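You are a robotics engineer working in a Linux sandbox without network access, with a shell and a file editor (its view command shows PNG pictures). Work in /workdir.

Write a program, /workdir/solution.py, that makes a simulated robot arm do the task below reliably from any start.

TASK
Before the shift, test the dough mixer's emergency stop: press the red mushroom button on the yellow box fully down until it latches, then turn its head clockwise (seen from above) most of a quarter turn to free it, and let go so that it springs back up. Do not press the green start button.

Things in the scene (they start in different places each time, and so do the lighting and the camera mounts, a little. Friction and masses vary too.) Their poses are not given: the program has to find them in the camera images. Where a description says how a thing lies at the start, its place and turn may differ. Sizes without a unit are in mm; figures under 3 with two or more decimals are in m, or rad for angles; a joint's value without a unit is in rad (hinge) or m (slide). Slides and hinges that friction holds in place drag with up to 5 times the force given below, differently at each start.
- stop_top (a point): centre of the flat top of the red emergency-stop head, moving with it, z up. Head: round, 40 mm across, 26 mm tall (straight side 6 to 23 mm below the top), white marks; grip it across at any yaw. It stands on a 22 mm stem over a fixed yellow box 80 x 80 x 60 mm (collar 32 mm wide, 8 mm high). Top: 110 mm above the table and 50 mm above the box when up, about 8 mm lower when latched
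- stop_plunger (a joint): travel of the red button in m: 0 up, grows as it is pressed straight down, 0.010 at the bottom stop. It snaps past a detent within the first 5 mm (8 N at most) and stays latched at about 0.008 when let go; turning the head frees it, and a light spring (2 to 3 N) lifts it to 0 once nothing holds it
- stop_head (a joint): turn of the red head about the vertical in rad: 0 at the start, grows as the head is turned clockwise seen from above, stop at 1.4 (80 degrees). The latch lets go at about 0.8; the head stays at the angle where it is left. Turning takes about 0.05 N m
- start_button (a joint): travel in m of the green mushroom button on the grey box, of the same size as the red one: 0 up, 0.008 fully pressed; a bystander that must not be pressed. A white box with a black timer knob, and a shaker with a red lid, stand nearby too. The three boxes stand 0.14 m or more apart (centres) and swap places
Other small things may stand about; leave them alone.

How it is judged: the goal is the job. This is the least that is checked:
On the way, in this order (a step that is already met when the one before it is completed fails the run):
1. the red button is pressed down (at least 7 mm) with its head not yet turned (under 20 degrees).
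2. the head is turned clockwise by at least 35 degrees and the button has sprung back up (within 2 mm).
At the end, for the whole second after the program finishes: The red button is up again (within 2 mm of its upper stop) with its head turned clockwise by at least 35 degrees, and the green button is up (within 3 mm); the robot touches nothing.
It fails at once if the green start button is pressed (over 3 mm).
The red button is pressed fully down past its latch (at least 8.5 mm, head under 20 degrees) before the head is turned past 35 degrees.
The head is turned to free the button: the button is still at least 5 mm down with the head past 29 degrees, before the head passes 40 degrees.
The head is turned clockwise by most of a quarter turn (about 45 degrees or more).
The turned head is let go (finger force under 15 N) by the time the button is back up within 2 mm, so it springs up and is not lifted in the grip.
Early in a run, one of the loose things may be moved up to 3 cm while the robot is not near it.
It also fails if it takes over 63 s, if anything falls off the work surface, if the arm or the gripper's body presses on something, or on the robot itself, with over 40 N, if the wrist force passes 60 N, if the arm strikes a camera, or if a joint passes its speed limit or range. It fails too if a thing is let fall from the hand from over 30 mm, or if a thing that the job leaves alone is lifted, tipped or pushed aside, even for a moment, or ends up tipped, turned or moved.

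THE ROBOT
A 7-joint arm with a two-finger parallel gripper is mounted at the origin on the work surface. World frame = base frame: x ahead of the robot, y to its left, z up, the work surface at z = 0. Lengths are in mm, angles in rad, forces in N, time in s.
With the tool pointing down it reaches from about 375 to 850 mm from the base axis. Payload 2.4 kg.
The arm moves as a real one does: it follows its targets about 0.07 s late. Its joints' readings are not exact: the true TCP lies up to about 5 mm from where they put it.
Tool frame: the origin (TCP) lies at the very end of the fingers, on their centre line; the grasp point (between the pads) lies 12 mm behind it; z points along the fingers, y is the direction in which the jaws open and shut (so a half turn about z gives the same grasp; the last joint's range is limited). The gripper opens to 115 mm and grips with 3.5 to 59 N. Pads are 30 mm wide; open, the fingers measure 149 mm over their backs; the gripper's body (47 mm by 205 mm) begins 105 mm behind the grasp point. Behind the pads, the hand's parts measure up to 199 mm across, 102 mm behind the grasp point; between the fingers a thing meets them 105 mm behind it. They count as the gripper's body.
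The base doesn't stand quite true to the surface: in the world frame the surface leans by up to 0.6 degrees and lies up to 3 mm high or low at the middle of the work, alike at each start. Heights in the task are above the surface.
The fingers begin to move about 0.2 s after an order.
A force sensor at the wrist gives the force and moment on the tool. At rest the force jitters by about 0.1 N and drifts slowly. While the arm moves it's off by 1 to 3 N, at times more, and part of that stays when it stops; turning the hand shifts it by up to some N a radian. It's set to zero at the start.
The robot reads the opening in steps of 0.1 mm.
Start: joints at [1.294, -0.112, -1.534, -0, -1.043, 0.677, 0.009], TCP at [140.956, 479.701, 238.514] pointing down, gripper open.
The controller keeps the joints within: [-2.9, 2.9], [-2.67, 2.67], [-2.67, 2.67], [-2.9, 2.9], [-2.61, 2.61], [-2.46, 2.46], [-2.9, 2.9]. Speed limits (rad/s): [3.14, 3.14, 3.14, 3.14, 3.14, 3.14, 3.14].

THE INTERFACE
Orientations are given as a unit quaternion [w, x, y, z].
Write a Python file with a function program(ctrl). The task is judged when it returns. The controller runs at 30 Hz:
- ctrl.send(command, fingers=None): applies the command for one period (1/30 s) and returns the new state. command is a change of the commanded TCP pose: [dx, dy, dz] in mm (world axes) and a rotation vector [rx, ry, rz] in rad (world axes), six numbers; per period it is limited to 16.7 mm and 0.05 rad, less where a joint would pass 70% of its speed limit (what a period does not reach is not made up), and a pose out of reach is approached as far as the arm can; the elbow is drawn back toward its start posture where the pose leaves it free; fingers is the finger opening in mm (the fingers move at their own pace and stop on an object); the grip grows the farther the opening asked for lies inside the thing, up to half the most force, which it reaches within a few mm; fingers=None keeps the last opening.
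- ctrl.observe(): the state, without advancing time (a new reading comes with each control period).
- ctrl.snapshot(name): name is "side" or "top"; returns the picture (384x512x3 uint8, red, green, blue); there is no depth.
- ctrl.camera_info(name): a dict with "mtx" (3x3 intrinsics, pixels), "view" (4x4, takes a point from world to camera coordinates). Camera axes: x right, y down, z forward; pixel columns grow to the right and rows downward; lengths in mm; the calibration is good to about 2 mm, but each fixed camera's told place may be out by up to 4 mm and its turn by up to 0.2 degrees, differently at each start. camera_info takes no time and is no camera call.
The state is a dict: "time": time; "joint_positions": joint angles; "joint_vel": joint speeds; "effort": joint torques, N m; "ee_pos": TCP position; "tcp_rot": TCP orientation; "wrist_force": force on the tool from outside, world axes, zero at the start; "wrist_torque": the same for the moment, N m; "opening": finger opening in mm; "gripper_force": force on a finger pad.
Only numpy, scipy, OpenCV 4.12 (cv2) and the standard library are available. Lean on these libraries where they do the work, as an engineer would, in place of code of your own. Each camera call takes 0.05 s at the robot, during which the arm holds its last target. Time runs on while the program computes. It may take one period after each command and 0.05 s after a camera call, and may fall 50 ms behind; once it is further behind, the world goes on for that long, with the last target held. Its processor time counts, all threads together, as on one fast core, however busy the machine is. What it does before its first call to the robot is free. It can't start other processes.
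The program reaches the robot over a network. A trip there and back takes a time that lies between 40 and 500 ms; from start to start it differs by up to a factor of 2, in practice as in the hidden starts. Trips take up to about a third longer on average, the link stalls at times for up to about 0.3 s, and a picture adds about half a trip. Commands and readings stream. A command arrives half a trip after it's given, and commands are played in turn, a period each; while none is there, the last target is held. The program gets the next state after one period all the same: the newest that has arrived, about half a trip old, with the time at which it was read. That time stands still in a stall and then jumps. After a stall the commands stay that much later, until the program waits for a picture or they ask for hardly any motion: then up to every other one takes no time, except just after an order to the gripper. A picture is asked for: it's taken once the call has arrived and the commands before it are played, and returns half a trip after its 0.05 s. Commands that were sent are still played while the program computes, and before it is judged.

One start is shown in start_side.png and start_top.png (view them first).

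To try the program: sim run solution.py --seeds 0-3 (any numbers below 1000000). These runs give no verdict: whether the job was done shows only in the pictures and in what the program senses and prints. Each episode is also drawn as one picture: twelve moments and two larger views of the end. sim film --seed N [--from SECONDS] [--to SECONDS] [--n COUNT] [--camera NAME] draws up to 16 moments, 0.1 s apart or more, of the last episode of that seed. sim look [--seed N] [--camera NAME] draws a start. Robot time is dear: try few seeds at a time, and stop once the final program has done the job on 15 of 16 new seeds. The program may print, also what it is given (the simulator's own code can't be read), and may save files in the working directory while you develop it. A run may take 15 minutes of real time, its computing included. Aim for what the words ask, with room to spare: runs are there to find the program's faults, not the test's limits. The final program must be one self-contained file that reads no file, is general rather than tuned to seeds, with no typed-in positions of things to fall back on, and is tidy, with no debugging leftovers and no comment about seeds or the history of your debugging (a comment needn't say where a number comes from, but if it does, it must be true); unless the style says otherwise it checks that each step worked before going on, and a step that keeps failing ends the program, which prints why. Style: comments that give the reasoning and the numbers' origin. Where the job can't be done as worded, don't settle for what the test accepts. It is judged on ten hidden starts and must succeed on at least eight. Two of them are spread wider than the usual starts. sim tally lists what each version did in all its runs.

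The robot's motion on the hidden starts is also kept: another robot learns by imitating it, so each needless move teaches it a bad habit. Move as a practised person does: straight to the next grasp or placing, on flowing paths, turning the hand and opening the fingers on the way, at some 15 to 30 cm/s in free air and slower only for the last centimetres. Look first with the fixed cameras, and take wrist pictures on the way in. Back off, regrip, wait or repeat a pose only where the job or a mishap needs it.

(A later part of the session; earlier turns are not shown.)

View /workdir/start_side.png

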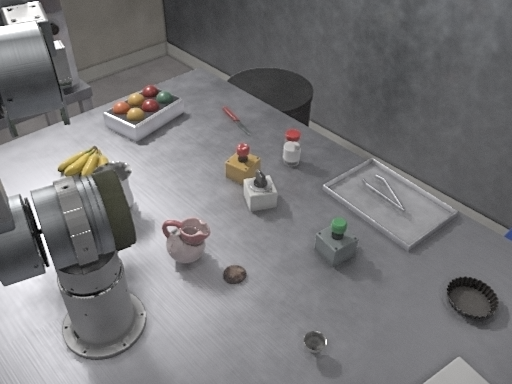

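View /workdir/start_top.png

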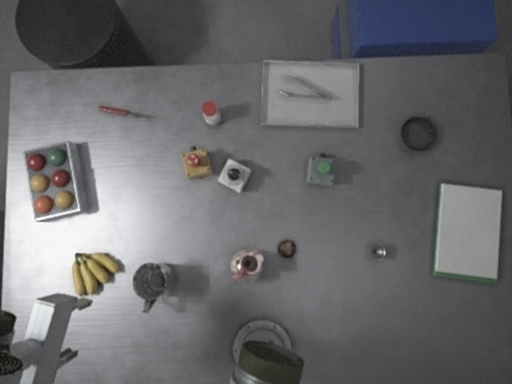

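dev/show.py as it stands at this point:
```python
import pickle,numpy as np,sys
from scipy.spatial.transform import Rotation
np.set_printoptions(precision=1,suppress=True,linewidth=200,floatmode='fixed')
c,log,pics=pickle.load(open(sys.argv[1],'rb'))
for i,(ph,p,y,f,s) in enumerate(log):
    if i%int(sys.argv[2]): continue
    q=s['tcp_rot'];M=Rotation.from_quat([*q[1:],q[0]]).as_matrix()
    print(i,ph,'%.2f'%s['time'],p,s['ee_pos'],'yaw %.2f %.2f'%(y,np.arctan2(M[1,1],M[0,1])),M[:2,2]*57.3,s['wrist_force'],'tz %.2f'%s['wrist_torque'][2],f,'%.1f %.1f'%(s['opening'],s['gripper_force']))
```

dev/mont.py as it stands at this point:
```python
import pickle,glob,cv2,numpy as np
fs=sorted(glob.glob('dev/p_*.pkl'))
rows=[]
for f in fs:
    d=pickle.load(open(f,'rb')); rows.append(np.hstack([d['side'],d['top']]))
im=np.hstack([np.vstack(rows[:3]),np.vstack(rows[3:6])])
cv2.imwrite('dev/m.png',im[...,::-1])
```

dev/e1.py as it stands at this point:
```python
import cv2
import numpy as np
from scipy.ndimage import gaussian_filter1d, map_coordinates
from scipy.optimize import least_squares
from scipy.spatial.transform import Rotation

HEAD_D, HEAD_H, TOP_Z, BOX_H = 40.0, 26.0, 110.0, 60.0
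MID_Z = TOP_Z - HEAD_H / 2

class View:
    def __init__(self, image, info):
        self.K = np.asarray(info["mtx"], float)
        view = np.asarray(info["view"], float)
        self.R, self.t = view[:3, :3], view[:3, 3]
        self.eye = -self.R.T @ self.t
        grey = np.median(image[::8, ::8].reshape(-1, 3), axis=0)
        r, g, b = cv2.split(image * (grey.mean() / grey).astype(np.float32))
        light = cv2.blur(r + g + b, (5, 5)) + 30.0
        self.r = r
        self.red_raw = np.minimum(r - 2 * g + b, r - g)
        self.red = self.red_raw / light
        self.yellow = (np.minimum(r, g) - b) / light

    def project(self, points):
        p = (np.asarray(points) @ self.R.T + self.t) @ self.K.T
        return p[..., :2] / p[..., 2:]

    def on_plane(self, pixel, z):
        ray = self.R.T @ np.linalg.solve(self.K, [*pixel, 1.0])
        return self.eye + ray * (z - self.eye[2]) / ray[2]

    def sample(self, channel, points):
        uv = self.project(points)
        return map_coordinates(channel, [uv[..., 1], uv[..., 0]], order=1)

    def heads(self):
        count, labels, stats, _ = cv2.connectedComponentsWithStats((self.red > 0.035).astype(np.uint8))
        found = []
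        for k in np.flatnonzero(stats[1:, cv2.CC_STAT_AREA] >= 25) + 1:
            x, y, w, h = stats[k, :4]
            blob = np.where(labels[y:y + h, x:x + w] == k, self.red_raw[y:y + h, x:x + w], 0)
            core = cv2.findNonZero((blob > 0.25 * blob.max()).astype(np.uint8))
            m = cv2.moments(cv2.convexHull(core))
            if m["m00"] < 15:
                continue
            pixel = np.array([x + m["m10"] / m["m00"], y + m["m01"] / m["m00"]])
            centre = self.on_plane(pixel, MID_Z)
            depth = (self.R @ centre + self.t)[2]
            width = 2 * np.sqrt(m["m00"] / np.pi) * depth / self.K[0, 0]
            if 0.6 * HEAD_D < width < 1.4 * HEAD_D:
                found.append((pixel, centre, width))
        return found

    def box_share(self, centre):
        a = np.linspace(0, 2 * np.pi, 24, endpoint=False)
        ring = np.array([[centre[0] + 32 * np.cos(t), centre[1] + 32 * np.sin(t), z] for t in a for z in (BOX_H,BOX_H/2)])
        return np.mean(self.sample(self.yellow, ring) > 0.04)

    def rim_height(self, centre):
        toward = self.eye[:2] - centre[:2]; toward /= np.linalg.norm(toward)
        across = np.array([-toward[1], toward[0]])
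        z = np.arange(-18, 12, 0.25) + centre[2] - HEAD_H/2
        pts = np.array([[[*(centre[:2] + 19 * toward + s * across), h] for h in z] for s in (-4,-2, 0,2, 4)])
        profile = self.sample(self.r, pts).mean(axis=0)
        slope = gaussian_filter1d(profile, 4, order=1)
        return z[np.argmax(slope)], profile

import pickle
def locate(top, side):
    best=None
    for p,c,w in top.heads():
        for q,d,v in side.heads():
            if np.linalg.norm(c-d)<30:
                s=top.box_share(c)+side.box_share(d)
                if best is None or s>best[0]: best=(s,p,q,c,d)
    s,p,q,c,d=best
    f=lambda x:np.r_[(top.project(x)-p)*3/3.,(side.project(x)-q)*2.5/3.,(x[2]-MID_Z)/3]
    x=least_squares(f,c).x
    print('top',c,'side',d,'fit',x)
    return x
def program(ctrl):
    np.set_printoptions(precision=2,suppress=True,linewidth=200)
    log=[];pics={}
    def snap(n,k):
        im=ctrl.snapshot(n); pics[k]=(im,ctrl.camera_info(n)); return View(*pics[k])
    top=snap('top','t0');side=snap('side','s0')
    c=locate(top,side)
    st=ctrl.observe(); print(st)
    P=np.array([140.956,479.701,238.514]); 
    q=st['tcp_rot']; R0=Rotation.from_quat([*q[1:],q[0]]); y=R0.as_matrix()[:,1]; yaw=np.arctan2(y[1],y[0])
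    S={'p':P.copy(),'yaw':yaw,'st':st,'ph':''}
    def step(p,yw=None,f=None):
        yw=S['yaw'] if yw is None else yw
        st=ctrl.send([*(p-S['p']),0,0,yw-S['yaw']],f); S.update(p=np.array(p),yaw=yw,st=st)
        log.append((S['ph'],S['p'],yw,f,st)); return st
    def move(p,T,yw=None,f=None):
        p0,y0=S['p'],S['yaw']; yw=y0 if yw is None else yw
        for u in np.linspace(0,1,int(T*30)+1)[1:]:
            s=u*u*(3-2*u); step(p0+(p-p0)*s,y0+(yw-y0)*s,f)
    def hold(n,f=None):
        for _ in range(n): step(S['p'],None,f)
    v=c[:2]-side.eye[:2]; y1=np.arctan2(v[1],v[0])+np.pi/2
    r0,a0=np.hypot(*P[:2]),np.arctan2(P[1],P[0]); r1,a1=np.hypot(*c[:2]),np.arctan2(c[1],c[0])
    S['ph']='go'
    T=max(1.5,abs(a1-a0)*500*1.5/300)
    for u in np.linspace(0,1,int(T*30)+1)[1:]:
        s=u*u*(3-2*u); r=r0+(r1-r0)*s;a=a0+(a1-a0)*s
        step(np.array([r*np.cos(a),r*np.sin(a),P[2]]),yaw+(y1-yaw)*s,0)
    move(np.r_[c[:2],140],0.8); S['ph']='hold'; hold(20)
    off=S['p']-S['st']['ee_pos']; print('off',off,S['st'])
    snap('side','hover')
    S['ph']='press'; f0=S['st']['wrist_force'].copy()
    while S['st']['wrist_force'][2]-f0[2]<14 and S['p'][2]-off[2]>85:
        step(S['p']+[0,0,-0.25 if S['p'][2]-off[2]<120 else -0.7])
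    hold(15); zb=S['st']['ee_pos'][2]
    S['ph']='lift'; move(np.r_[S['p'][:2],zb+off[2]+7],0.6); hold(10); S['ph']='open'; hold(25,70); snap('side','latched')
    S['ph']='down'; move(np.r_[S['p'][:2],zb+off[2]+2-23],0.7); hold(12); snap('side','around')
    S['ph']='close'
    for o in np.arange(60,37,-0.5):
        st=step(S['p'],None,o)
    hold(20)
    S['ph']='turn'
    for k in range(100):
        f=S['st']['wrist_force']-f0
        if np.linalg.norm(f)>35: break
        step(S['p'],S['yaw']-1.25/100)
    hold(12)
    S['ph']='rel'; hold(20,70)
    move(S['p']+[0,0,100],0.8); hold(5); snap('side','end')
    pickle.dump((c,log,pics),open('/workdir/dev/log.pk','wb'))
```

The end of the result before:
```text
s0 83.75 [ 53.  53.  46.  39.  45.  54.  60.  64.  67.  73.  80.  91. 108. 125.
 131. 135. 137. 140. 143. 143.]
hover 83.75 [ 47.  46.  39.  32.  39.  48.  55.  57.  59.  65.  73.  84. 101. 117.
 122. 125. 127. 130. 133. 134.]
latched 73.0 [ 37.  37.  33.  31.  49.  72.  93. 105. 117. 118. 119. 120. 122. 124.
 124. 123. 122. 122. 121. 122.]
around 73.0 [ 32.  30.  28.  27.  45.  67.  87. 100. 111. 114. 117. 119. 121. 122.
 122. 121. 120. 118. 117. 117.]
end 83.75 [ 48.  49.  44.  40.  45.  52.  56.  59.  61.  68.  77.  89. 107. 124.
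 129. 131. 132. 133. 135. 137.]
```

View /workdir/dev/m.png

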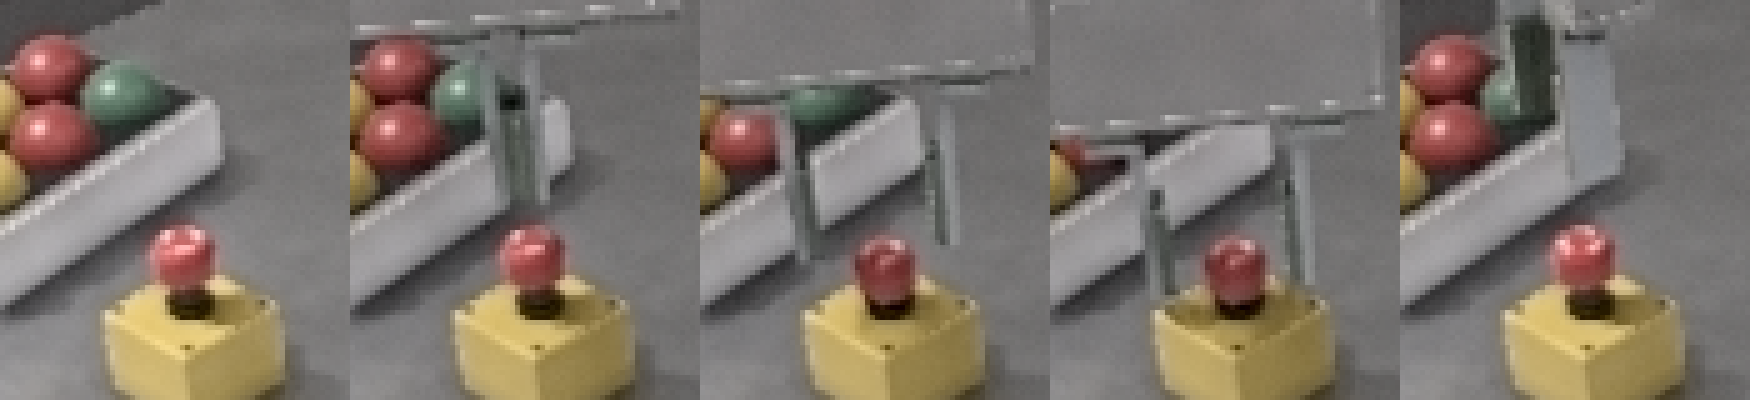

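```bash
cd /workdir; cat > solution.py <<'E'
"""Test the dough mixer's emergency stop: press it until it latches, twist it free, let go.

The two fixed cameras locate the red head. The shut fingertips press it to its bottom stop and
lift off, so that the latch alone holds it. The fingers then open, drop round the head, turn it
clockwise and let go. The side camera confirms that the head stayed down and that it came back up.

Lengths are in mm, angles in rad, forces in N, times in s.
"""
from collections import deque

import cv2
import numpy as np
from scipy.ndimage import map_coordinates
from scipy.optimize import least_squares
from scipy.spatial.transform import Rotation

# From the task description.
DT = 1 / 30
START_TCP = (140.956, 479.701, 238.514)
HEAD_WIDTH = 40.0
HEAD_HEIGHT = 26.0
HEAD_TOP = 110.0
HEAD_MIDDLE = HEAD_TOP - HEAD_HEIGHT / 2
STROKE = 10.0             # from fully up to the bottom stop
LATCH_DEPTH = 8.0
FINGER_DELAY = 0.2

# Motion.
FREE_SPEED = 280.0
ACCEL = 500.0             # mm/s^2: reaches or sheds FREE_SPEED within 8 cm
PRESS_SPEED = 30.0
HEIGHT_DOUBT = 12.0       # TCP error (5) + table height (3) + table lean (4 at 0.4 m)
HOVER_Z = HEAD_TOP + HEIGHT_DOUBT
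RETREAT = 85.0            # takes the turned fingers out of the side camera's line of sight

# Pressing. In trials the arm gave way by about 1 mm per 4 N, so depth commanded beyond the
# bottom stop sets the force there.
PRELOAD = 4.5             # about 18 N
BOTTOM_FORCE = 12.0       # the detent takes 8 N at most and the moving sensor errs by up to 3 N

# Gripping and turning.
OPEN = 76.0               # 18 mm of room per side; camera and TCP errors add up to about 13 mm
SHUT_ON_HEAD = 35.0       # far enough inside the head for the full grip of about 30 N
GRIP_DEPTH = 22.0         # fingertips near the lower end of the head's straight side (6 to 23 mm)
TURN = 1.27               # 73 degrees: well past the release (0.8), short of the stop (1.4)
STOP_TORQUE = 0.55        # N m: over twice the worst drag (5 x 0.05), so the head is at its stop

FORCE_LIMIT = 42.0        # give up well before the 60 N that the wrist may bear
ATTEMPTS = 3


class StepFailed(Exception):
    """A step did not work; the message says why."""


# ---------------------------------------------------------------- seeing

class View:
    """One picture from a fixed camera, with its geometry and its maps of red and yellow."""

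    def __init__(self, ctrl, name):
        image, info = ctrl.snapshot(name), ctrl.camera_info(name)
        view = np.asarray(info["view"], float)
        self.mtx, self.rot, self.shift = np.asarray(info["mtx"], float), view[:3, :3], view[:3, 3]
        self.eye = -self.rot.T @ self.shift

        # Most of the picture is grey steel, so its median colour is the tint of the light.
        tint = np.median(image[::8, ::8].reshape(-1, 3), axis=0)
        r, g, b = cv2.split(image * (tint.mean() / tint).astype(np.float32))
        light = cv2.blur(r + g + b, (5, 5)) + 30.0   # the offset quiets the noise in dark places
        # Near zero on grey and white and not positive on yellow, the head's usual background.
        self.redness = np.minimum(r - 2 * g + b, r - g)
        self.red = (self.redness > 0.035 * light).astype(np.uint8)
        self.yellow = (np.minimum(r, g) - b > 0.04 * light).astype(np.float32)

    def project(self, points):
        p = (np.asarray(points) @ self.rot.T + self.shift) @ self.mtx.T
        return p[..., :2] / p[..., 2:]

    def at_height(self, pixel, z):
        ray = self.rot.T @ np.linalg.solve(self.mtx, [*pixel, 1.0])
        return self.eye + ray * (z - self.eye[2]) / ray[2]

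    def mm_per_pixel(self, point):
        return (self.rot @ point + self.shift)[2] / self.mtx[0, 0]

    def sample(self, channel, points):
        uv = self.project(points)
        return map_coordinates(channel, [uv[..., 1], uv[..., 0]], order=1)

    def red_heads(self):
        """Centres of the red blobs that would be head-sized at the head's height."""
        _, labels, stats, _ = cv2.connectedComponentsWithStats(self.red)
        centres = []
        for k in np.flatnonzero(stats[1:, cv2.CC_STAT_AREA] >= 25) + 1:
            x, y, w, h = stats[k, :4]
            window = np.s_[y:y + h, x:x + w]
            blob = np.where(labels[window] == k, self.redness[window], 0)
            core = cv2.findNonZero((blob >= 0.25 * blob.max()).astype(np.uint8))
            m = cv2.moments(cv2.convexHull(core))    # the hull fills in white marks and glare
            if m["m00"] == 0:
                continue
            centre = self.at_height((x + m["m10"] / m["m00"], y + m["m01"] / m["m00"]), HEAD_MIDDLE)
            width = 2 * np.sqrt(m["m00"] / np.pi) * self.mm_per_pixel(centre)
            if 0.6 * HEAD_WIDTH < width < 1.3 * HEAD_WIDTH:
                centres.append(centre)
        return centres

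    def box_share(self, centre):
        """How much of the place where the box would stand under this head shows yellow (0 to 1)."""
        # Rings of 32 mm radius lie inside the 80 x 80 x 60 box however it is turned.
        angles = np.linspace(0, 2 * np.pi, 24, endpoint=False)
        rings = [(centre[0] + 32 * np.cos(a), centre[1] + 32 * np.sin(a), z)
                 for a in angles for z in (15, 45)]
        return self.sample(self.yellow, rings).mean()

    def rim_height(self, centre):
        """Height of the head's lower rim where it faces the camera, or None if it is hidden.

        The rim against the black stem is the one edge that glare on the top does not disturb.
        """
        toward = (self.eye - centre)[:2] / np.linalg.norm((self.eye - centre)[:2])
        across = np.array([-toward[1], toward[0]])
        heights = HEAD_TOP - HEAD_HEIGHT + np.arange(-22, 16, 0.5)
        strip = [[(*(centre[:2] + HEAD_WIDTH / 2 * toward + side * across), z) for z in heights]
                 for side in (-6, -3, 0, 3, 6)]
        redness = self.sample(self.redness, strip).mean(axis=0)
        if redness.max() < 15:                       # grey levels; the grey arm stays below this
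            return None
        return heights[np.argmax(redness > 0.6 * redness.max())]


class Button:
    """The emergency stop as the cameras found it before the arm moved."""

    def __init__(self, top, side):
        views = (top, side)
        blobs = {view: view.red_heads() for view in views}
        # The shaker's lid and some fruit are red too, but only the head stands over a yellow box.
        # Glare may bleach the box in one view, so one clear view is enough.
        shares = [([view.box_share(c) for view in views], c) for c in blobs[top] + blobs[side]]
        boxed = [(sum(share), c) for share, c in shares if max(share) > 0.7]
        if not boxed:
            raise StepFailed("no red head on a yellow box is in sight")
        best = max(boxed, key=lambda item: item[0])[1]
        seen = {view: c for view in views for c in blobs[view] if np.linalg.norm(c - best) < 25}

        def misfit(point):
            # In mm and weighted alike: each camera's ray and the stated height are good to ~4 mm.
            rays = [(view.project(point) - view.project(c)) * view.mm_per_pixel(c)
                    for view, c in seen.items()]
            return np.concatenate([*rays, [point[2] - HEAD_MIDDLE]])

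        self.xy = least_squares(misfit, best).x[:2]
        # Jaws square to the side camera's line of sight leave the head in view between them.
        sight = self.xy - side.eye[:2]
        self.jaw_yaw = np.arctan2(sight[1], sight[0]) + np.pi / 2
        # Heights are compared within the side camera, so that its calibration error cancels.
        self.side_centre = seen.get(side, best)
        self.rim_up = side.rim_height(self.side_centre)

    def is_down(self, ctrl):
        """Whether the head is nearer to latched than to up; None if the camera cannot see it."""
        rim = View(ctrl, "side").rim_height(self.side_centre)
        if rim is None or self.rim_up is None:
            print("the side camera cannot see the head: going by touch alone")
            return None
        print(f"the head is seen {self.rim_up - rim:.1f} mm below its starting height")
        return bool(self.rim_up - rim > LATCH_DEPTH / 2)


def find_button(ctrl):
    for attempt in range(1, ATTEMPTS + 1):
        try:
            return Button(View(ctrl, "top"), View(ctrl, "side"))
        except StepFailed:
            if attempt == ATTEMPTS:
                raise


# ---------------------------------------------------------------- moving

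def ease(seconds):
    """Progress from 0 to 1, one value per period, starting and ending at rest."""
    u = np.linspace(0, 1, round(seconds / DT) + 1)[1:]
    return u * u * (3 - 2 * u)


class Arm:
    """Keeps the commanded pose, since commands are relative and readings come late.

    The hand points down throughout; yaw is the direction in which the jaws open.
    """

    def __init__(self, ctrl):
        self.ctrl = ctrl
        self.state = ctrl.observe()
        self.pos = np.array(START_TCP)   # not the reading: the idle arm sags below its target
        self.yaw = self.read_yaw()
        self.recent_forces = deque([self.state["wrist_force"]], maxlen=15)
        self.force_zero = np.zeros(3)

    def read_pos(self):
        return np.asarray(self.state["ee_pos"])

    def read_yaw(self):
        w, x, y, z = self.state["tcp_rot"]
        jaw = Rotation.from_quat([x, y, z, w]).apply([0, 1, 0])
        return np.arctan2(jaw[1], jaw[0])

    def read_force(self):
        return self.state["wrist_force"] - self.force_zero

    def tare(self):
        """Zero the force on the last half second's readings; the hand must have been free."""
        self.force_zero = np.median(self.recent_forces, axis=0)

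    def step(self, pos=None, yaw=None, fingers=None):
        pos = self.pos if pos is None else np.array(pos)
        yaw = self.yaw if yaw is None else yaw
        self.state = self.ctrl.send([*(pos - self.pos), 0, 0, yaw - self.yaw], fingers)
        self.pos, self.yaw = pos, yaw
        self.recent_forces.append(self.state["wrist_force"])

    def guard(self):
        if np.linalg.norm(self.read_force()) > FORCE_LIMIT:
            raise StepFailed(f"the wrist force passed {FORCE_LIMIT:.0f} N")

    def wait_for(self, condition, seconds, step=None):
        """Hold the pose (or repeat `step`) until the condition holds; False if time runs out."""
        for _ in range(round(seconds / DT)):
            if condition():
                return True
            (step or self.step)()
        return condition()

    def move_to_height(self, z, seconds, yaw=None, fingers=None):
        z0, yaw0 = self.pos[2], self.yaw
        yaw = yaw0 if yaw is None else yaw
        for s in ease(seconds):
            self.step([*self.pos[:2], z0 + s * (z - z0)], yaw0 + s * (yaw - yaw0), fingers)

    def yield_sideways(self, yaw=None, fingers=None):
        """One period in which the target drifts to where the gripped head holds the hand.

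        The head's axis is fixed, so an off-centre grip bends the arm. Chasing the reading takes
        that load off, and unlike force feedback it cannot overshoot however late the reading is.
        """
        xy = self.pos[:2] + 0.25 * (self.read_pos()[:2] - self.pos[:2])
        self.step([*xy, self.pos[2]], yaw, fingers)
        self.guard()


# ---------------------------------------------------------------- the job

def approach(arm, button):
    """One sweep to just above the head, turning the hand and shutting the fingers on the way."""
    # Radius and bearing are blended, as a straight line could pass too near the base. The height
    # falls late, so the path clears the other boxes and ends pointing straight down.
    t = np.linspace(0, 1, 400)
    progress = 1 - (1 - t) ** 2
    ends = np.array([arm.pos[:2], button.xy])
    radius = np.interp(progress, [0, 1], np.linalg.norm(ends, axis=1))
    bearing = np.interp(progress, [0, 1], np.arctan2(ends[:, 1], ends[:, 0]))
    path = np.column_stack([radius * np.cos(bearing), radius * np.sin(bearing),
                            arm.pos[2] + (HOVER_Z - arm.pos[2]) * t ** 3])
    swing = (button.jaw_yaw - arm.yaw + np.pi / 2) % np.pi - np.pi / 2   # a half turn is the same
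    yaws = arm.yaw + swing * progress
    along = np.r_[0, np.cumsum(np.linalg.norm(np.diff(path, axis=0), axis=1))]

    done = speed = 0.0
    while done < along[-1]:
        braking = np.sqrt(PRESS_SPEED ** 2 + 2 * ACCEL * (along[-1] - done))
        speed = min(speed + ACCEL * DT, FREE_SPEED, braking)
        done += speed * DT
        arm.step([np.interp(done, along, axis) for axis in path.T],
                 np.interp(done, along, yaws), fingers=0)
        arm.guard()


def press(arm):
    """Push the head to its bottom stop; returns the TCP height there.

    Readings are some 0.3 s behind the commands, too late to stop on force alone. So the target
    never goes more than the stroke plus the preload below the last height seen free of contact.
    """
    arm.tare()
    free_z, touched, extra = HOVER_Z, False, 0.0
    for _ in range(round(6.0 / DT)):
        z, push = arm.read_pos()[2], arm.read_force()[2]
        if z < HOVER_Z:
            # The pads feel the light spring, which the moving wrist sensor's error would hide.
            touched = touched or arm.state["gripper_force"] > 0.3 or push > 5.0
            if not touched:
                free_z = z
            elif push > BOTTOM_FORCE and free_z - z > LATCH_DEPTH:
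                print(f"pressed {free_z - z:.1f} mm to the bottom stop")
                return z
        if free_z < HEAD_TOP - STROKE - HEIGHT_DOUBT:
            raise StepFailed("the fingertips found no head to press")
        room = arm.pos[2] - (free_z - STROKE - PRELOAD - extra)
        if touched and room < 0.5 and push < BOTTOM_FORCE:
            extra += 4.0 * DT            # creep on: the first touch may have been read too high
        speed = np.clip(8.0 * room, 0, PRESS_SPEED)      # eases off over the last 4 mm
        arm.step(arm.pos - [0, 0, speed * DT])
        arm.guard()
    raise StepFailed("the head did not go down to its bottom stop")


def press_until_latched(arm, button):
    """Press, lift off and see that the head stays down; returns the height of its latched top."""
    for _ in range(ATTEMPTS):
        latched_z = press(arm) + STROKE - LATCH_DEPTH
        # The fingers start late enough to be off the head by then, and open during the picture.
        arm.move_to_height(latched_z + 4.0, 0.35, fingers=OPEN)
        if button.is_down(arm.ctrl) is not False:
            return latched_z
        arm.move_to_height(HOVER_Z, 0.5)
        arm.step(fingers=0)
        arm.wait_for(lambda: arm.state["opening"] < 2, 2.0)
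    raise StepFailed("the button does not stay latched")


def grip(arm, latched_z):
    """Drop the open fingers round the head and close on it, letting it centre the hand."""
    if not arm.wait_for(lambda: arm.state["opening"] > HEAD_WIDTH / 2, 2.0):
        raise StepFailed("the fingers did not open")
    start_z, grip_z = arm.pos[2], latched_z - GRIP_DEPTH
    for s in ease(0.45 + (start_z - grip_z) / FREE_SPEED):
        arm.step([*arm.pos[:2], start_z + s * (grip_z - start_z)])
        arm.guard()
    # Close gradually, so that the arm has time to give way when one finger touches first.
    for opening in np.linspace(OPEN - 16, SHUT_ON_HEAD, round(0.4 / DT)):
        arm.step(fingers=opening)
        arm.guard()

    def holding():
        return arm.state["gripper_force"] > 15 and abs(arm.state["opening"] - HEAD_WIDTH) < 4

    if not arm.wait_for(holding, 2.0, arm.yield_sideways):
        raise StepFailed(f"the fingers closed to {arm.state['opening']:.0f} mm, not on the head")


def turn(arm):
    """Turn the gripped head clockwise, which seen from above is a falling yaw."""
    start_yaw, start_torque = arm.yaw, arm.state["wrist_torque"][2]
    for s in ease(1.3):
        arm.yield_sideways(start_yaw - s * TURN)
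        if abs(arm.state["wrist_torque"][2] - start_torque) > STOP_TORQUE:
            print("the head has met its stop")
            break


def let_go(arm):
    """Open the fingers before rising, so that the spring lifts the head and not the hand."""
    arm.yield_sideways(fingers=OPEN)
    if not arm.wait_for(lambda: arm.state["opening"] > HEAD_WIDTH + 2, 2.0):
        raise StepFailed("the fingers did not let go")
    turned_yaw = arm.read_yaw()
    arm.move_to_height(arm.pos[2] + RETREAT, 0.75)
    return turned_yaw


def turn_until_free(arm, button, latched_z):
    """Grip, turn and let go, and see that the head has sprung up."""
    grip_yaw = arm.yaw
    for attempt in range(ATTEMPTS):
        if attempt:
            arm.move_to_height(HOVER_Z, 1.3, yaw=grip_yaw)
        grip(arm, latched_z)
        turn(arm)
        turned = (grip_yaw - let_go(arm) + np.pi) % (2 * np.pi) - np.pi
        print(f"turned the hand {np.degrees(turned):.0f} degrees clockwise and let go")
        if not button.is_down(arm.ctrl):
            return
    raise StepFailed("the button does not spring back up")


def program(ctrl):
    arm = Arm(ctrl)
    try:
        button = find_button(ctrl)
        approach(arm, button)
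        latched_z = press_until_latched(arm, button)
        turn_until_free(arm, button, latched_z)
        print("emergency stop tested")
    except StepFailed as failure:
        print(f"stopped: {failure}")
        if arm.pos[2] < HOVER_Z:         # leave the button untouched
            arm.step(fingers=OPEN)
            arm.wait_for(lambda: arm.state["gripper_force"] < 1, FINGER_DELAY + 0.4)
            arm.move_to_height(arm.pos[2] + RETREAT, 0.75)
E
cat > dev/wrap.txt <<'E'

_prog=program
def program(ctrl):
    import pickle,sys
    log=[];pics=[];B={}
    class W:
        def observe(s): return ctrl.observe()
        def camera_info(s,n): return ctrl.camera_info(n)
        def snapshot(s,n):
            im=ctrl.snapshot(n); pics.append((n,im,ctrl.camera_info(n))); return im
        def send(s,c,f=None):
            st=ctrl.send(c,f); fr=sys._getframe(1); a=fr.f_locals['self']; names=[]
            while fr and fr.f_code.co_name!='program': names.append(fr.f_code.co_name); fr=fr.f_back
            ph=[n for n in names if n in('approach','press','press_until_latched','grip','turn','let_go','turn_until_free')]
            log.append((ph[0] if ph else '-',a.pos+np.array(c[:3]),a.yaw+c[5],f,st)); return st
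    _prog(W())
    n='/workdir/dev/r_%08x.pk'%int(pics[0][1].astype(np.int64).sum()); print(n)
    pickle.dump((None,log,pics),open(n,'wb'))
E
cat solution.py dev/wrap.txt > dev/logged.py
cat > dev/t2.py <<'E'
import pickle,glob,sys
sys.path.insert(0,'.')
from solution import *
class C:
    def __init__(s,im,i): s.im,s.i=im,i
    def snapshot(s,n): return s.im
    def camera_info(s,n): return s.i
V=lambda im,i:View(C(im,i),'')
if __name__=='__main__':
  for f in sorted(glob.glob('dev/p_*.pkl')):
    d=pickle.load(open(f,'rb')); t,s=V(d['top'],d['top_i']),V(d['side'],d['side_i']); b=Button(t,s)
    print(b.xy,b.rim_up,sorted([(round(t.box_share(c),2),round(s.box_share(c),2)) for c in t.red_heads()+s.red_heads()])[::-1][:4])
  c,log,p=pickle.load(open('dev/log.pk','rb')); b=Button(V(*p['t0']),V(*p['s0']))
  for k in ('hover','latched','around','end'): b.is_down(C(*p[k]))
E
python3 dev/t2.py | sed 's/np.float32//g'
```

```text
[389.66125871 383.89546837] 89.0 [((0.86), (0.99)), ((0.84), (1.0)), ((0.21), (0.12)), ((0.0), (0.0))]
[504.76827842 404.92590798] 89.5 [((0.85), (0.97)), ((0.8), (1.0)), ((0.16), (0.12)), ((0.0), (0.0))]
[458.71289576  56.34309177] 91.5 [((1.0), (0.53)), ((0.99), (0.65)), ((0.22), (0.1)), ((0.0), (0.0))]
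[ 397.07921    -329.94171425] 90.5 [((0.83), (0.94)), ((0.82), (0.94)), ((0.23), (0.09)), ((0.0), (0.0))]
[612.97367142  -1.42599466] 90.0 [((0.97), (0.97)), ((0.96), (0.98)), ((0.28), (0.14)), ((0.0), (0.0))]
[ 588.32690973 -127.07546502] 90.0 [((0.93), (0.94)), ((0.88), (0.95)), ((0.25), (0.15)), ((0.0), (0.0))]
the head is seen 0.0 mm below its starting height
the head is seen 8.5 mm below its starting height
the head is seen 9.0 mm below its starting height
the head is seen -0.5 mm below its starting height
```

```bash
cd /workdir; sim run dev/logged.py --seeds 1-3; ls -t dev/r_*
```

```text
seed 1: ran (11.46 s)
  peaks (forces smoothed over 0.04 s; joint_speed as a share of its limit): {'wrist_N': 16.97, 'joint_speed': 0.46}
  printed:
    pressed 10.5 mm to the bottom stop
    the head is seen 10.5 mm below its starting height
    turned the hand 73 degrees clockwise and let go
    the head is seen -1.0 mm below its starting height
    emergency stop tested
    /workdir/dev/r_03e98fa6.pk
seed 2: ran (9.34 s)
  peaks (forces smoothed over 0.04 s; joint_speed as a share of its limit): {'wrist_N': 40.54, 'joint_speed': 0.23}
  printed:
    pressed 10.8 mm to the bottom stop
    the head is seen 7.0 mm below its starting height
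    stopped: the wrist force passed 42 N
    /workdir/dev/r_03d640ea.pk
seed 3: ran (10.28 s)
  peaks (forces smoothed over 0.04 s; joint_speed as a share of its limit): {'wrist_N': 17.78, 'joint_speed': 0.46}
  printed:
    pressed 11.1 mm to the bottom stop
    the head is seen 9.5 mm below its starting height
    turned the hand 73 degrees clockwise and let go
    the head is seen 0.5 mm below its starting height
    emergency stop tested
    /workdir/dev/r_03b298e3.pk
seed 1 drawn, picture: /workdir/pics/film_10_1.png
seed 2 drawn, picture: /workdir/pics/film_10_2.png
seed 3 drawn, picture: /workdir/pics/film_10_3.png
3 run
dev/r_03e98fa6.pk
dev/r_03b298e3.pk
dev/r_03d640ea.pk
```

```bash
cd /workdir; python3 dev/show.py dev/r_03d640ea.pk 2 | tail -n +50; echo; python3 dev/show.py dev/r_03e98fa6.pk 3 | tail -n +30
```

View /workdir/pics/film_10_2.png

```text
98 approach 4.04 [ 475.3 -195.3  212.3] [ 500.9 -109.6  227.0] yaw 2.23 2.30 [0.2 0.0] [ 2.9 -1.5 -1.9] tz 0.00 0 0.4 0.0
100 approach 4.11 [ 468.3 -212.3  209.1] [ 496.9 -127.8  225.3] yaw 2.22 2.28 [0.2 0.0] [-1.0 -1.1 -0.4] tz 0.01 0 0.4 0.0
102 approach 4.17 [ 460.7 -229.0  205.4] [ 492.3 -145.8  223.3] yaw 2.20 2.27 [0.2 0.0] [-4.1  0.2 -0.1] tz 0.01 0 0.4 0.0
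104 approach 4.24 [ 452.6 -245.2  201.2] [ 487.0 -163.6  221.0] yaw 2.19 2.25 [0.2 0.0] [-0.0 -1.2 -0.4] tz 0.01 0 0.4 0.0
106 approach 4.31 [ 444.0 -261.0  196.2] [ 481.1 -181.1  218.5] yaw 2.18 2.24 [0.2 0.0] [ 0.3 -0.7 -0.2] tz 0.00 0 0.4 0.0
108 approach 4.38 [ 435.1 -276.3  190.2] [ 474.7 -198.4  215.7] yaw 2.17 2.23 [ 0.2 -0.0] [-2.9 -0.9 -0.5] tz 0.01 0 0.4 0.0
110 approach 4.44 [ 425.8 -290.8  182.9] [ 467.6 -215.4  212.4] yaw 2.15 2.21 [ 0.2 -0.0] [-0.2 -0.9 -0.4] tz 0.01 0 0.4 0.0
112 approach 4.51 [ 416.8 -304.1  174.0] [ 460.0 -232.0  208.7] yaw 2.14 2.20 [ 0.2 -0.0] [-2.9  0.3  1.9] tz 0.01 0 0.4 0.0
114 approach 4.58 [ 409.1 -314.7  164.0] [ 451.9 -248.3  204.4] yaw 2.13 2.19 [ 0.2 -0.0] [-0.0  0.1 -0.3] tz 0.01 0 0.4 0.0
116 approach 4.64 [ 403.4 -322.2  153.5] [ 443.3 -264.1  199.3] yaw 2.13 2.18 [ 0.3 -0.1] [ 0.0 -1.4  1.4] tz 0.01 0 0.4 0.0
118 approach 4.71 [ 399.8 -326.8  143.3] [ 434.4 -279.4  193.2] yaw 2.12 2.16 [ 0.3 -0.1] [-0.3 -2.8  1.9] tz 0.02 0 0.4 0.0
120 approach 4.78 [ 398.0 -329.1  134.3] [ 425.3 -294.0  185.8] yaw 2.12 2.15 [ 0.3 -0.1] [ 1.2 -0.8 -0.6] tz 0.02 0 0.4 0.0
122 approach 4.84 [ 397.2 -330.0  127.3] [ 416.4 -307.2  176.8] yaw 2.12 2.14 [ 0.3 -0.1] [-0.1  1.1 -0.5] tz 0.01 0 0.4 0.0
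124 approach 4.90 [ 397.1 -330.2  122.7] [ 409.5 -316.3  167.8] yaw 2.12 2.13 [ 0.2 -0.1] [-1.2 -2.2 -0.4] tz 0.02 0 0.4 0.0
126 press 4.97 [ 397.1 -330.2  121.0] [ 403.0 -324.6  155.6] yaw 2.12 2.12 [ 0.2 -0.1] [-2.3 -2.3 -2.6] tz 0.01 None 0.4 0.0
128 press 5.04 [ 397.1 -330.2  119.0] [ 399.7 -328.4  144.4] yaw 2.12 2.12 [ 0.2 -0.1] [-3.0 -1.5 -1.4] tz 0.02 None 0.4 0.0
130 press 5.11 [ 397.1 -330.2  117.0] [ 397.5 -329.3  134.1] yaw 2.12 2.12 [0.0 0.0] [-0.6 -2.6 -3.0] tz 0.01 None 0.4 0.0
132 press 5.17 [ 397.1 -330.2  115.0] [ 396.7 -329.2  126.4] yaw 2.12 2.12 [-0.1  0.1] [-0.9 -1.3 -2.2] tz 0.01 None 0.4 0.0
134 press 5.24 [ 397.1 -330.2  113.0] [ 396.8 -329.0  122.0] yaw 2.12 2.12 [-0.1  0.1] [-0.4 -0.2 -1.8] tz 0.03 None 0.4 0.0
136 press 5.31 [ 397.1 -330.2  111.0] [ 397.1 -329.6  120.7] yaw 2.12 2.12 [-0.0  0.1] [-1.0 -0.1 -1.5] tz 0.01 None 0.4 0.0
138 press 5.38 [ 397.1 -330.2  109.0] [ 398.2 -330.6  119.8] yaw 2.12 2.12 [ 0.1 -0.1] [-0.6 -0.2 -0.3] tz 0.02 None 0.4 0.0
140 press 5.44 [ 397.1 -330.2  107.1] [ 398.1 -330.7  117.8] yaw 2.12 2.12 [ 0.1 -0.1] [-1.0 -0.4  0.1] tz 0.02 None 0.4 0.0
142 press 5.51 [ 397.1 -330.2  105.1] [ 397.6 -330.3  115.3] yaw 2.12 2.12 [ 0.1 -0.0] [-1.9 -0.6 -0.4] tz 0.01 None 0.4 0.0
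144 press 5.58 [ 397.1 -330.2  103.1] [ 397.4 -330.1  113.0] yaw 2.12 2.12 [ 0.0 -0.0] [-1.2  0.1 -0.1] tz 0.00 None 0.4 0.0
146 press 5.64 [ 397.1 -330.2  101.1] [ 397.4 -330.1  110.8] yaw 2.12 2.12 [ 0.0 -0.0] [-0.6 -0.2 -0.5] tz 0.00 None 0.4 0.0
148 press 5.71 [ 397.1 -330.2   99.1] [ 397.3 -330.2  109.2] yaw 2.12 2.12 [ 0.0 -0.0] [-1.2 -0.2  7.1] tz 0.00 None 0.4 4.0
150 press 5.78 [ 397.1 -330.2   97.8] [ 397.4 -330.4  108.4] yaw 2.12 2.12 [ 0.0 -0.0] [-1.9  0.3  7.0] tz -0.00 None 0.4 3.0
152 press 5.84 [ 397.1 -330.2   97.1] [ 397.3 -330.3  105.8] yaw 2.12 2.12 [ 0.0 -0.0] [-1.3  0.1  3.5] tz -0.01 None 0.4 1.6
154 press 5.91 [ 397.1 -330.2   96.8] [ 397.3 -330.2  103.0] yaw 2.12 2.12 [ 0.0 -0.0] [-0.5 -1.3  0.9] tz 0.01 None 0.4 0.5
156 press 5.97 [ 397.1 -330.2   96.5] [ 397.5 -330.3  100.8] yaw 2.12 2.12 [ 0.0 -0.0] [-0.8  0.2  2.1] tz 0.01 None 0.4 1.4
158 press_until_latched 6.04 [ 397.1 -330.2   96.7] [ 397.8 -330.6  100.2] yaw 2.12 2.12 [ 0.1 -0.1] [-1.6  1.2  6.6] tz 0.00 76.0 0.4 2.8
160 press_until_latched 6.11 [ 397.1 -330.2   98.5] [ 397.8 -330.7  100.1] yaw 2.12 2.12 [ 0.1 -0.1] [-2.2  1.3 13.1] tz -0.01 76.0 0.4 6.5
162 press_until_latched 6.17 [ 397.1 -330.2  101.2] [ 397.9 -330.7  100.0] yaw 2.12 2.12 [ 0.1 -0.1] [-2.4  1.6 14.9] tz -0.00 76.0 0.4 7.4
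164 press_until_latched 6.24 [ 397.1 -330.2  104.0] [ 397.9 -330.7  100.0] yaw 2.12 2.12 [ 0.1 -0.1] [-2.7  1.8 17.3] tz -0.01 76.0 0.4 8.9
166 press_until_latched 6.31 [ 397.1 -330.2  105.8] [ 397.9 -330.7  100.0] yaw 2.12 2.12 [ 0.1 -0.1] [-2.8  2.1 17.8] tz -0.01 76.0 0.4 9.3
168 grip 6.82 [ 397.1 -330.2  106.0] [ 388.8 -319.1  100.4] yaw 2.12 2.12 [-1.3  1.4] [-4.0 20.4 21.8] tz 0.02 None 38.2 10.6
170 grip 6.88 [ 397.1 -330.2  104.9] [ 387.0 -316.5  100.6] yaw 2.12 2.12 [-1.5  1.7] [-6.9 23.5 26.2] tz 0.02 None 46.5 12.4
172 grip 6.95 [ 397.1 -330.2  102.0] [ 385.5 -315.0  100.6] yaw 2.12 2.12 [-1.7  1.9] [-8.6 25.3 27.4] tz 0.02 None 54.7 13.3
174 - 7.02 [ 397.1 -330.2  100.0] [ 384.0 -313.2  100.8] yaw 2.12 2.12 [-2.0  2.1] [-10.3  26.9  27.4] tz -0.01 76.0 63.0 13.0
176 - 7.08 [ 397.1 -330.2  100.5] [ 394.9 -329.2   99.7] yaw 2.12 2.12 [-0.3  0.3] [ 5.9 -3.5  0.0] tz -0.01 None 71.3 0.0
178 - 7.15 [ 397.1 -330.2  104.3] [ 394.3 -328.4  101.3] yaw 2.12 2.12 [-0.4  0.2] [-3.1  4.0  2.1] tz 0.02 None 74.8 0.0
180 - 7.22 [ 397.1 -330.2  111.2] [ 396.2 -330.3  100.5] yaw 2.12 2.12 [-0.1  0.0] [ 1.8 -1.5 -0.4] tz 0.01 None 75.8 0.0
182 - 7.28 [ 397.1 -330.2  120.3] [ 394.2 -329.4  100.0] yaw 2.12 2.12 [-0.4  0.2] [-3.1 -0.7  0.1] tz 0.01 None 75.9 0.0
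184 - 7.35 [ 397.1 -330.2  131.0] [ 397.6 -330.7  101.1] yaw 2.12 2.12 [ 0.0 -0.1] [ 0.0  0.1 -0.2] tz 0.02 None 76.0 0.0
186 - 7.42 [ 397.1 -330.2  142.5] [ 396.4 -331.6  100.7] yaw 2.12 2.12 [-0.0 -0.1] [-1.1 -2.4 -0.6] tz 0.01 None 76.0 0.0
188 - 7.48 [ 397.1 -330.2  154.0] [ 396.3 -329.5  100.9] yaw 2.12 2.12 [-0.1  0.1] [ 1.0 -0.0 -2.8] tz 0.01 None 76.0 0.0
190 - 7.55 [ 397.1 -330.2  164.7] [ 394.4 -329.7  107.7] yaw 2.12 2.12 [-0.3  0.2] [-1.1 -1.3 -1.6] tz -0.00 None 76.0 0.0
192 - 7.62 [ 397.1 -330.2  173.8] [ 396.4 -330.0  119.3] yaw 2.12 2.12 [-0.1  0.0] [ 0.7 -1.2  0.6] tz 0.02 None 76.0 0.0
194 - 7.68 [ 397.1 -330.2  180.7] [ 397.1 -331.6  132.4] yaw 2.12 2.12 [ 0.0 -0.1] [-0.2 -2.6  0.2] tz 0.00 None 76.0 0.0
196 - 7.75 [ 397.1 -330.2  184.5] [ 397.6 -331.5  145.1] yaw 2.12 2.12 [ 0.1 -0.2] [-0.3 -0.7 -1.9] tz 0.01 None 76.0 0.0

87 approach 3.60 [611.8   5.3 151.2] [599.5  59.4 194.6] yaw 2.28 2.32 [-0.3  0.0] [-1.5 -0.9 -2.8] tz 0.01 0 0.4 0.0
90 approach 3.70 [612.6   0.1 136.3] [607.4  35.1 184.4] yaw 2.27 2.30 [0.0 0.1] [-1.2 -1.7 -1.1] tz -0.01 0 0.4 0.0
93 approach 3.80 [612.8  -1.2 125.8] [610.4  14.6 167.5] yaw 2.27 2.28 [-0.1  0.0] [ 0.3 -2.3 -0.1] tz -0.01 0 0.4 0.0
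96 press 3.90 [612.8  -1.3 121.0] [611.6   3.2 149.1] yaw 2.27 2.27 [-0.2  0.0] [-2.5 -1.3 -1.7] tz -0.01 None 0.4 0.0
99 press 4.00 [612.8  -1.3 118.0] [611.4  -0.4 133.6] yaw 2.27 2.27 [-0.3  0.0] [-2.0 -0.7 -2.1] tz -0.00 None 0.4 0.0
102 press 4.10 [612.8  -1.3 115.0] [611.5  -0.5 123.8] yaw 2.27 2.27 [-0.2  0.1] [-1.8 -0.3 -1.6] tz 0.00 None 0.4 0.0
105 press 4.20 [612.8  -1.3 112.0] [612.1  -0.6 120.1] yaw 2.27 2.27 [-0.1  0.0] [-1.7 -0.9 -0.8] tz -0.00 None 0.4 0.0
108 press 4.30 [612.8  -1.3 109.0] [613.7  -0.8 118.8] yaw 2.27 2.27 [0.1 0.0] [-0.8 -0.3 -0.2] tz -0.01 None 0.4 0.0
111 press 4.40 [612.8  -1.3 106.0] [613.4  -0.9 115.6] yaw 2.27 2.27 [0.1 0.0] [-1.7 -0.3  0.4] tz -0.00 None 0.4 0.0
114 press 4.50 [612.8  -1.3 103.0] [612.9  -0.8 112.0] yaw 2.27 2.27 [0.0 0.0] [-1.4 -0.1  0.1] tz 0.00 None 0.4 0.0
117 press 4.60 [612.8  -1.3 100.0] [612.9  -0.9 108.8] yaw 2.27 2.27 [0.0 0.0] [-0.9 -0.9  1.9] tz -0.01 None 0.4 1.2
120 press 4.70 [612.8  -1.3  97.3] [613.0  -1.1 107.5] yaw 2.27 2.27 [ 0.0 -0.0] [-3.0 -1.0  5.6] tz -0.02 None 0.4 2.9
123 press 4.80 [612.8  -1.3  96.1] [612.8  -1.0 103.3] yaw 2.27 2.27 [ 0.0 -0.0] [-2.1 -0.4  1.8] tz -0.02 None 0.4 0.9
126 press 4.90 [612.8  -1.3  95.6] [613.0  -1.0  99.6] yaw 2.27 2.27 [ 0.0 -0.0] [-2.0 -0.5  2.4] tz -0.01 None 0.4 1.4
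129 press 5.00 [612.8  -1.3  95.2] [613.6  -1.3  99.3] yaw 2.27 2.27 [ 0.1 -0.0] [-3.8 -0.5 12.7] tz -0.03 None 0.4 6.2
132 press_until_latched 5.10 [612.8  -1.3  97.4] [613.6  -1.3  99.2] yaw 2.27 2.27 [ 0.1 -0.0] [-4.8  0.2 16.2] tz -0.02 76.0 0.4 8.6
135 press_until_latched 5.20 [612.8  -1.3 101.7] [613.7  -1.3  99.2] yaw 2.27 2.27 [ 0.1 -0.0] [-4.9  0.2 15.8] tz -0.03 76.0 0.4 8.1
138 press_until_latched 5.30 [612.8  -1.3 105.0] [613.7  -1.3  99.2] yaw 2.27 2.27 [ 0.1 -0.0] [-5.0  0.0 16.6] tz -0.05 76.0 0.4 8.4
141 grip 5.79 [612.8  -1.3 105.0] [611.1  -1.9  98.9] yaw 2.27 2.27 [-0.3 -0.0] [-1.8  0.1  1.6] tz 0.04 None 40.5 1.4
144 grip 5.89 [612.8  -1.3 101.2] [611.9  -1.0  99.4] yaw 2.27 2.27 [-0.2  0.0] [-0.8  1.3 -1.2] tz -0.01 None 52.9 0.0
147 grip 5.98 [612.8  -1.3  94.7] [612.6  -2.2 101.5] yaw 2.27 2.27 [-0.1 -0.0] [-2.4 -2.1 -0.8] tz -0.00 None 64.3 0.0
150 grip 6.09 [612.8  -1.3  87.5] [613.5  -1.5 103.4] yaw 2.27 2.27 [ 0.1 -0.0] [-1.2 -0.0  0.1] tz 0.00 None 74.4 0.0
153 grip 6.19 [612.8  -1.3  81.7] [612.7  -1.7 102.5] yaw 2.27 2.27 [-0.0 -0.0] [-2.1  0.0 -0.7] tz -0.01 None 75.8 0.0
156 grip 6.29 [612.8  -1.3  79.3] [615.2  -1.8 100.2] yaw 2.27 2.27 [ 0.4 -0.0] [-0.5 -0.9  0.6] tz -0.02 None 76.0 0.0
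159 grip 6.39 [612.8  -1.3  79.3] [613.8  -1.5  90.5] yaw 2.27 2.27 [ 0.2 -0.0] [-1.9  0.5 -0.8] tz -0.00 55.45454545454545 76.0 0.0
162 grip 6.49 [612.8  -1.3  79.3] [611.6  -1.8  81.8] yaw 2.27 2.27 [-0.1 -0.0] [-1.3 -1.3 -2.0] tz -0.00 48.63636363636363 76.0 0.0
165 grip 6.59 [612.8  -1.3  79.3] [611.8  -1.5  79.0] yaw 2.27 2.27 [-0.1 -0.0] [-1.4 -0.3 -1.2] tz 0.00 41.81818181818181 76.0 0.0
168 grip 6.69 [612.8  -1.3  79.3] [613.0  -1.8  79.8] yaw 2.27 2.27 [ 0.0 -0.0] [-1.5 -1.0  0.5] tz -0.02 35.0 76.0 0.0
171 grip 6.79 [612.8  -1.5  79.3] [612.4  -1.6  79.2] yaw 2.27 2.27 [-0.0 -0.0] [-1.8 -0.4 -1.0] tz -0.00 None 71.0 0.0
174 grip 6.89 [612.7  -1.6  79.3] [613.0  -1.7  79.7] yaw 2.27 2.27 [ 0.0 -0.0] [-1.2 -0.7 -0.3] tz -0.00 None 59.6 0.0
177 grip 6.98 [612.8  -1.6  79.3] [613.3  -2.0  79.4] yaw 2.27 2.27 [ 0.1 -0.1] [-0.7 -3.1  0.5] tz -0.00 None 48.6 1.9
180 grip 7.09 [613.8  -2.6  79.3] [615.9  -4.6  79.7] yaw 2.27 2.27 [ 0.4 -0.3] [ 3.0 -8.7 -3.0] tz -0.02 None 39.4 4.5
183 turn 7.19 [615.0  -3.8  79.3] [615.9  -4.7  79.9] yaw 2.26 2.27 [ 0.4 -0.3] [ 1.9 -8.0 -1.9] tz -0.03 None 39.2 29.5
186 turn 7.29 [615.5  -4.3  79.3] [615.9  -4.7  79.9] yaw 2.21 2.27 [ 0.4 -0.3] [ 2.1 -8.4 -1.4] tz -0.04 None 39.2 29.5
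189 turn 7.38 [615.7  -4.6  79.3] [616.0  -4.9  79.2] yaw 2.13 2.27 [ 0.4 -0.2] [ 1.3 -5.9  2.5] tz -0.05 None 39.2 29.5
192 turn 7.49 [615.9  -4.9  79.3] [616.1  -5.2  77.8] yaw 2.03 2.26 [ 0.3 -0.2] [ 0.9 -3.8  2.6] tz 0.08 None 39.2 29.5
195 turn 7.59 [616.1  -5.1  79.3] [616.3  -5.4  77.8] yaw 1.90 2.20 [ 0.2 -0.2] [-0.6 -3.0  1.9] tz 0.09 None 39.2 29.5
198 turn 7.69 [616.3  -5.3  79.3] [616.5  -5.5  77.8] yaw 1.76 2.12 [ 0.2 -0.2] [-0.8 -4.1  2.5] tz 0.08 None 39.2 29.5
201 turn 7.79 [616.4  -5.5  79.3] [616.7  -5.8  77.8] yaw 1.61 2.01 [ 0.2 -0.2] [-2.0 -3.9  3.8] tz 0.09 None 39.2 29.5
204 turn 7.89 [616.6  -5.7  79.3] [616.8  -6.0  77.8] yaw 1.47 1.88 [ 0.2 -0.2] [-1.2 -2.4  1.7] tz 0.10 None 39.2 29.5
207 turn 7.99 [616.8  -6.0  79.3] [617.0  -6.3  77.8] yaw 1.33 1.74 [ 0.2 -0.2] [-2.2 -2.5  3.9] tz 0.11 None 39.2 29.5
210 turn 8.08 [616.9  -6.2  79.3] [617.1  -6.6  77.8] yaw 1.21 1.61 [ 0.2 -0.2] [-2.6 -2.7  2.8] tz 0.10 None 39.2 29.5
213 turn 8.18 [617.1  -6.5  79.3] [617.2  -6.9  77.8] yaw 1.11 1.47 [ 0.2 -0.2] [-2.2 -3.1  1.6] tz 0.11 None 39.2 29.5
216 turn 8.29 [617.1  -6.8  79.3] [617.2  -7.3  77.8] yaw 1.04 1.32 [ 0.2 -0.2] [-4.1 -2.3  3.4] tz 0.11 None 39.2 29.5
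219 turn 8.39 [617.2  -7.1  79.3] [617.2  -7.5  77.7] yaw 1.00 1.20 [ 0.2 -0.2] [-3.0 -2.9  2.9] tz 0.10 None 39.2 29.5
222 let_go 8.49 [617.2  -7.3  79.3] [617.2  -7.8  77.7] yaw 1.00 1.11 [ 0.2 -0.2] [-2.9 -1.7  1.6] tz 0.11 None 39.2 29.5
225 let_go 8.59 [617.2  -7.3  79.3] [617.2  -7.9  77.7] yaw 1.00 1.04 [ 0.1 -0.2] [-3.9 -1.1  1.9] tz 0.12 None 39.2 29.5
228 let_go 8.69 [617.2  -7.3  79.3] [617.2  -8.0  77.7] yaw 1.00 1.01 [ 0.1 -0.2] [-3.7 -1.3  1.8] tz 0.11 None 39.2 29.5
231 let_go 8.79 [617.2  -7.3  79.3] [617.2  -8.1  78.2] yaw 1.00 1.00 [ 0.1 -0.1] [-3.4 -0.4  2.0] tz 0.11 None 39.2 29.5
234 let_go 8.89 [617.2  -7.3  79.3] [616.4  -8.1  78.6] yaw 1.00 1.00 [-0.1 -0.1] [-5.1 -0.5 -0.5] tz 0.02 None 41.2 0.0
237 let_go 8.99 [617.2  -7.3  81.3] [615.8  -6.7  77.7] yaw 1.00 1.00 [-0.2  0.0] [-4.2  1.3 -1.0] tz 0.04 None 51.5 0.0
240 let_go 9.09 [617.2  -7.3  90.5] [616.6  -7.1  78.3] yaw 1.00 1.00 [-0.1 -0.0] [-3.8  0.9 -0.7] tz 0.04 None 63.8 0.0
243 let_go 9.19 [617.2  -7.3 104.8] [617.0  -7.1  78.7] yaw 1.00 1.00 [-0.0 -0.0] [-3.6  0.9 -0.3] tz 0.04 None 73.8 0.0
246 let_go 9.29 [617.2  -7.3 121.8] [616.5  -7.2  79.7] yaw 1.00 1.00 [-0.2  0.0] [-3.7  1.7 -1.3] tz 0.04 None 75.8 0.0
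249 let_go 9.38 [617.2  -7.3 138.7] [615.1  -7.3  85.7] yaw 1.00 1.00 [-0.4  0.0] [-5.6  0.7 -2.2] tz 0.03 None 76.0 0.0
252 let_go 9.49 [617.2  -7.3 153.1] [616.4  -7.3 104.0] yaw 1.00 1.00 [-0.2  0.0] [-4.4  1.8 -2.5] tz 0.04 None 76.0 0.0
255 let_go 9.59 [617.2  -7.3 162.3] [618.4  -7.4 124.3] yaw 1.00 1.00 [ 0.1 -0.0] [-4.1  1.8  0.8] tz 0.04 None 76.0 0.0
```

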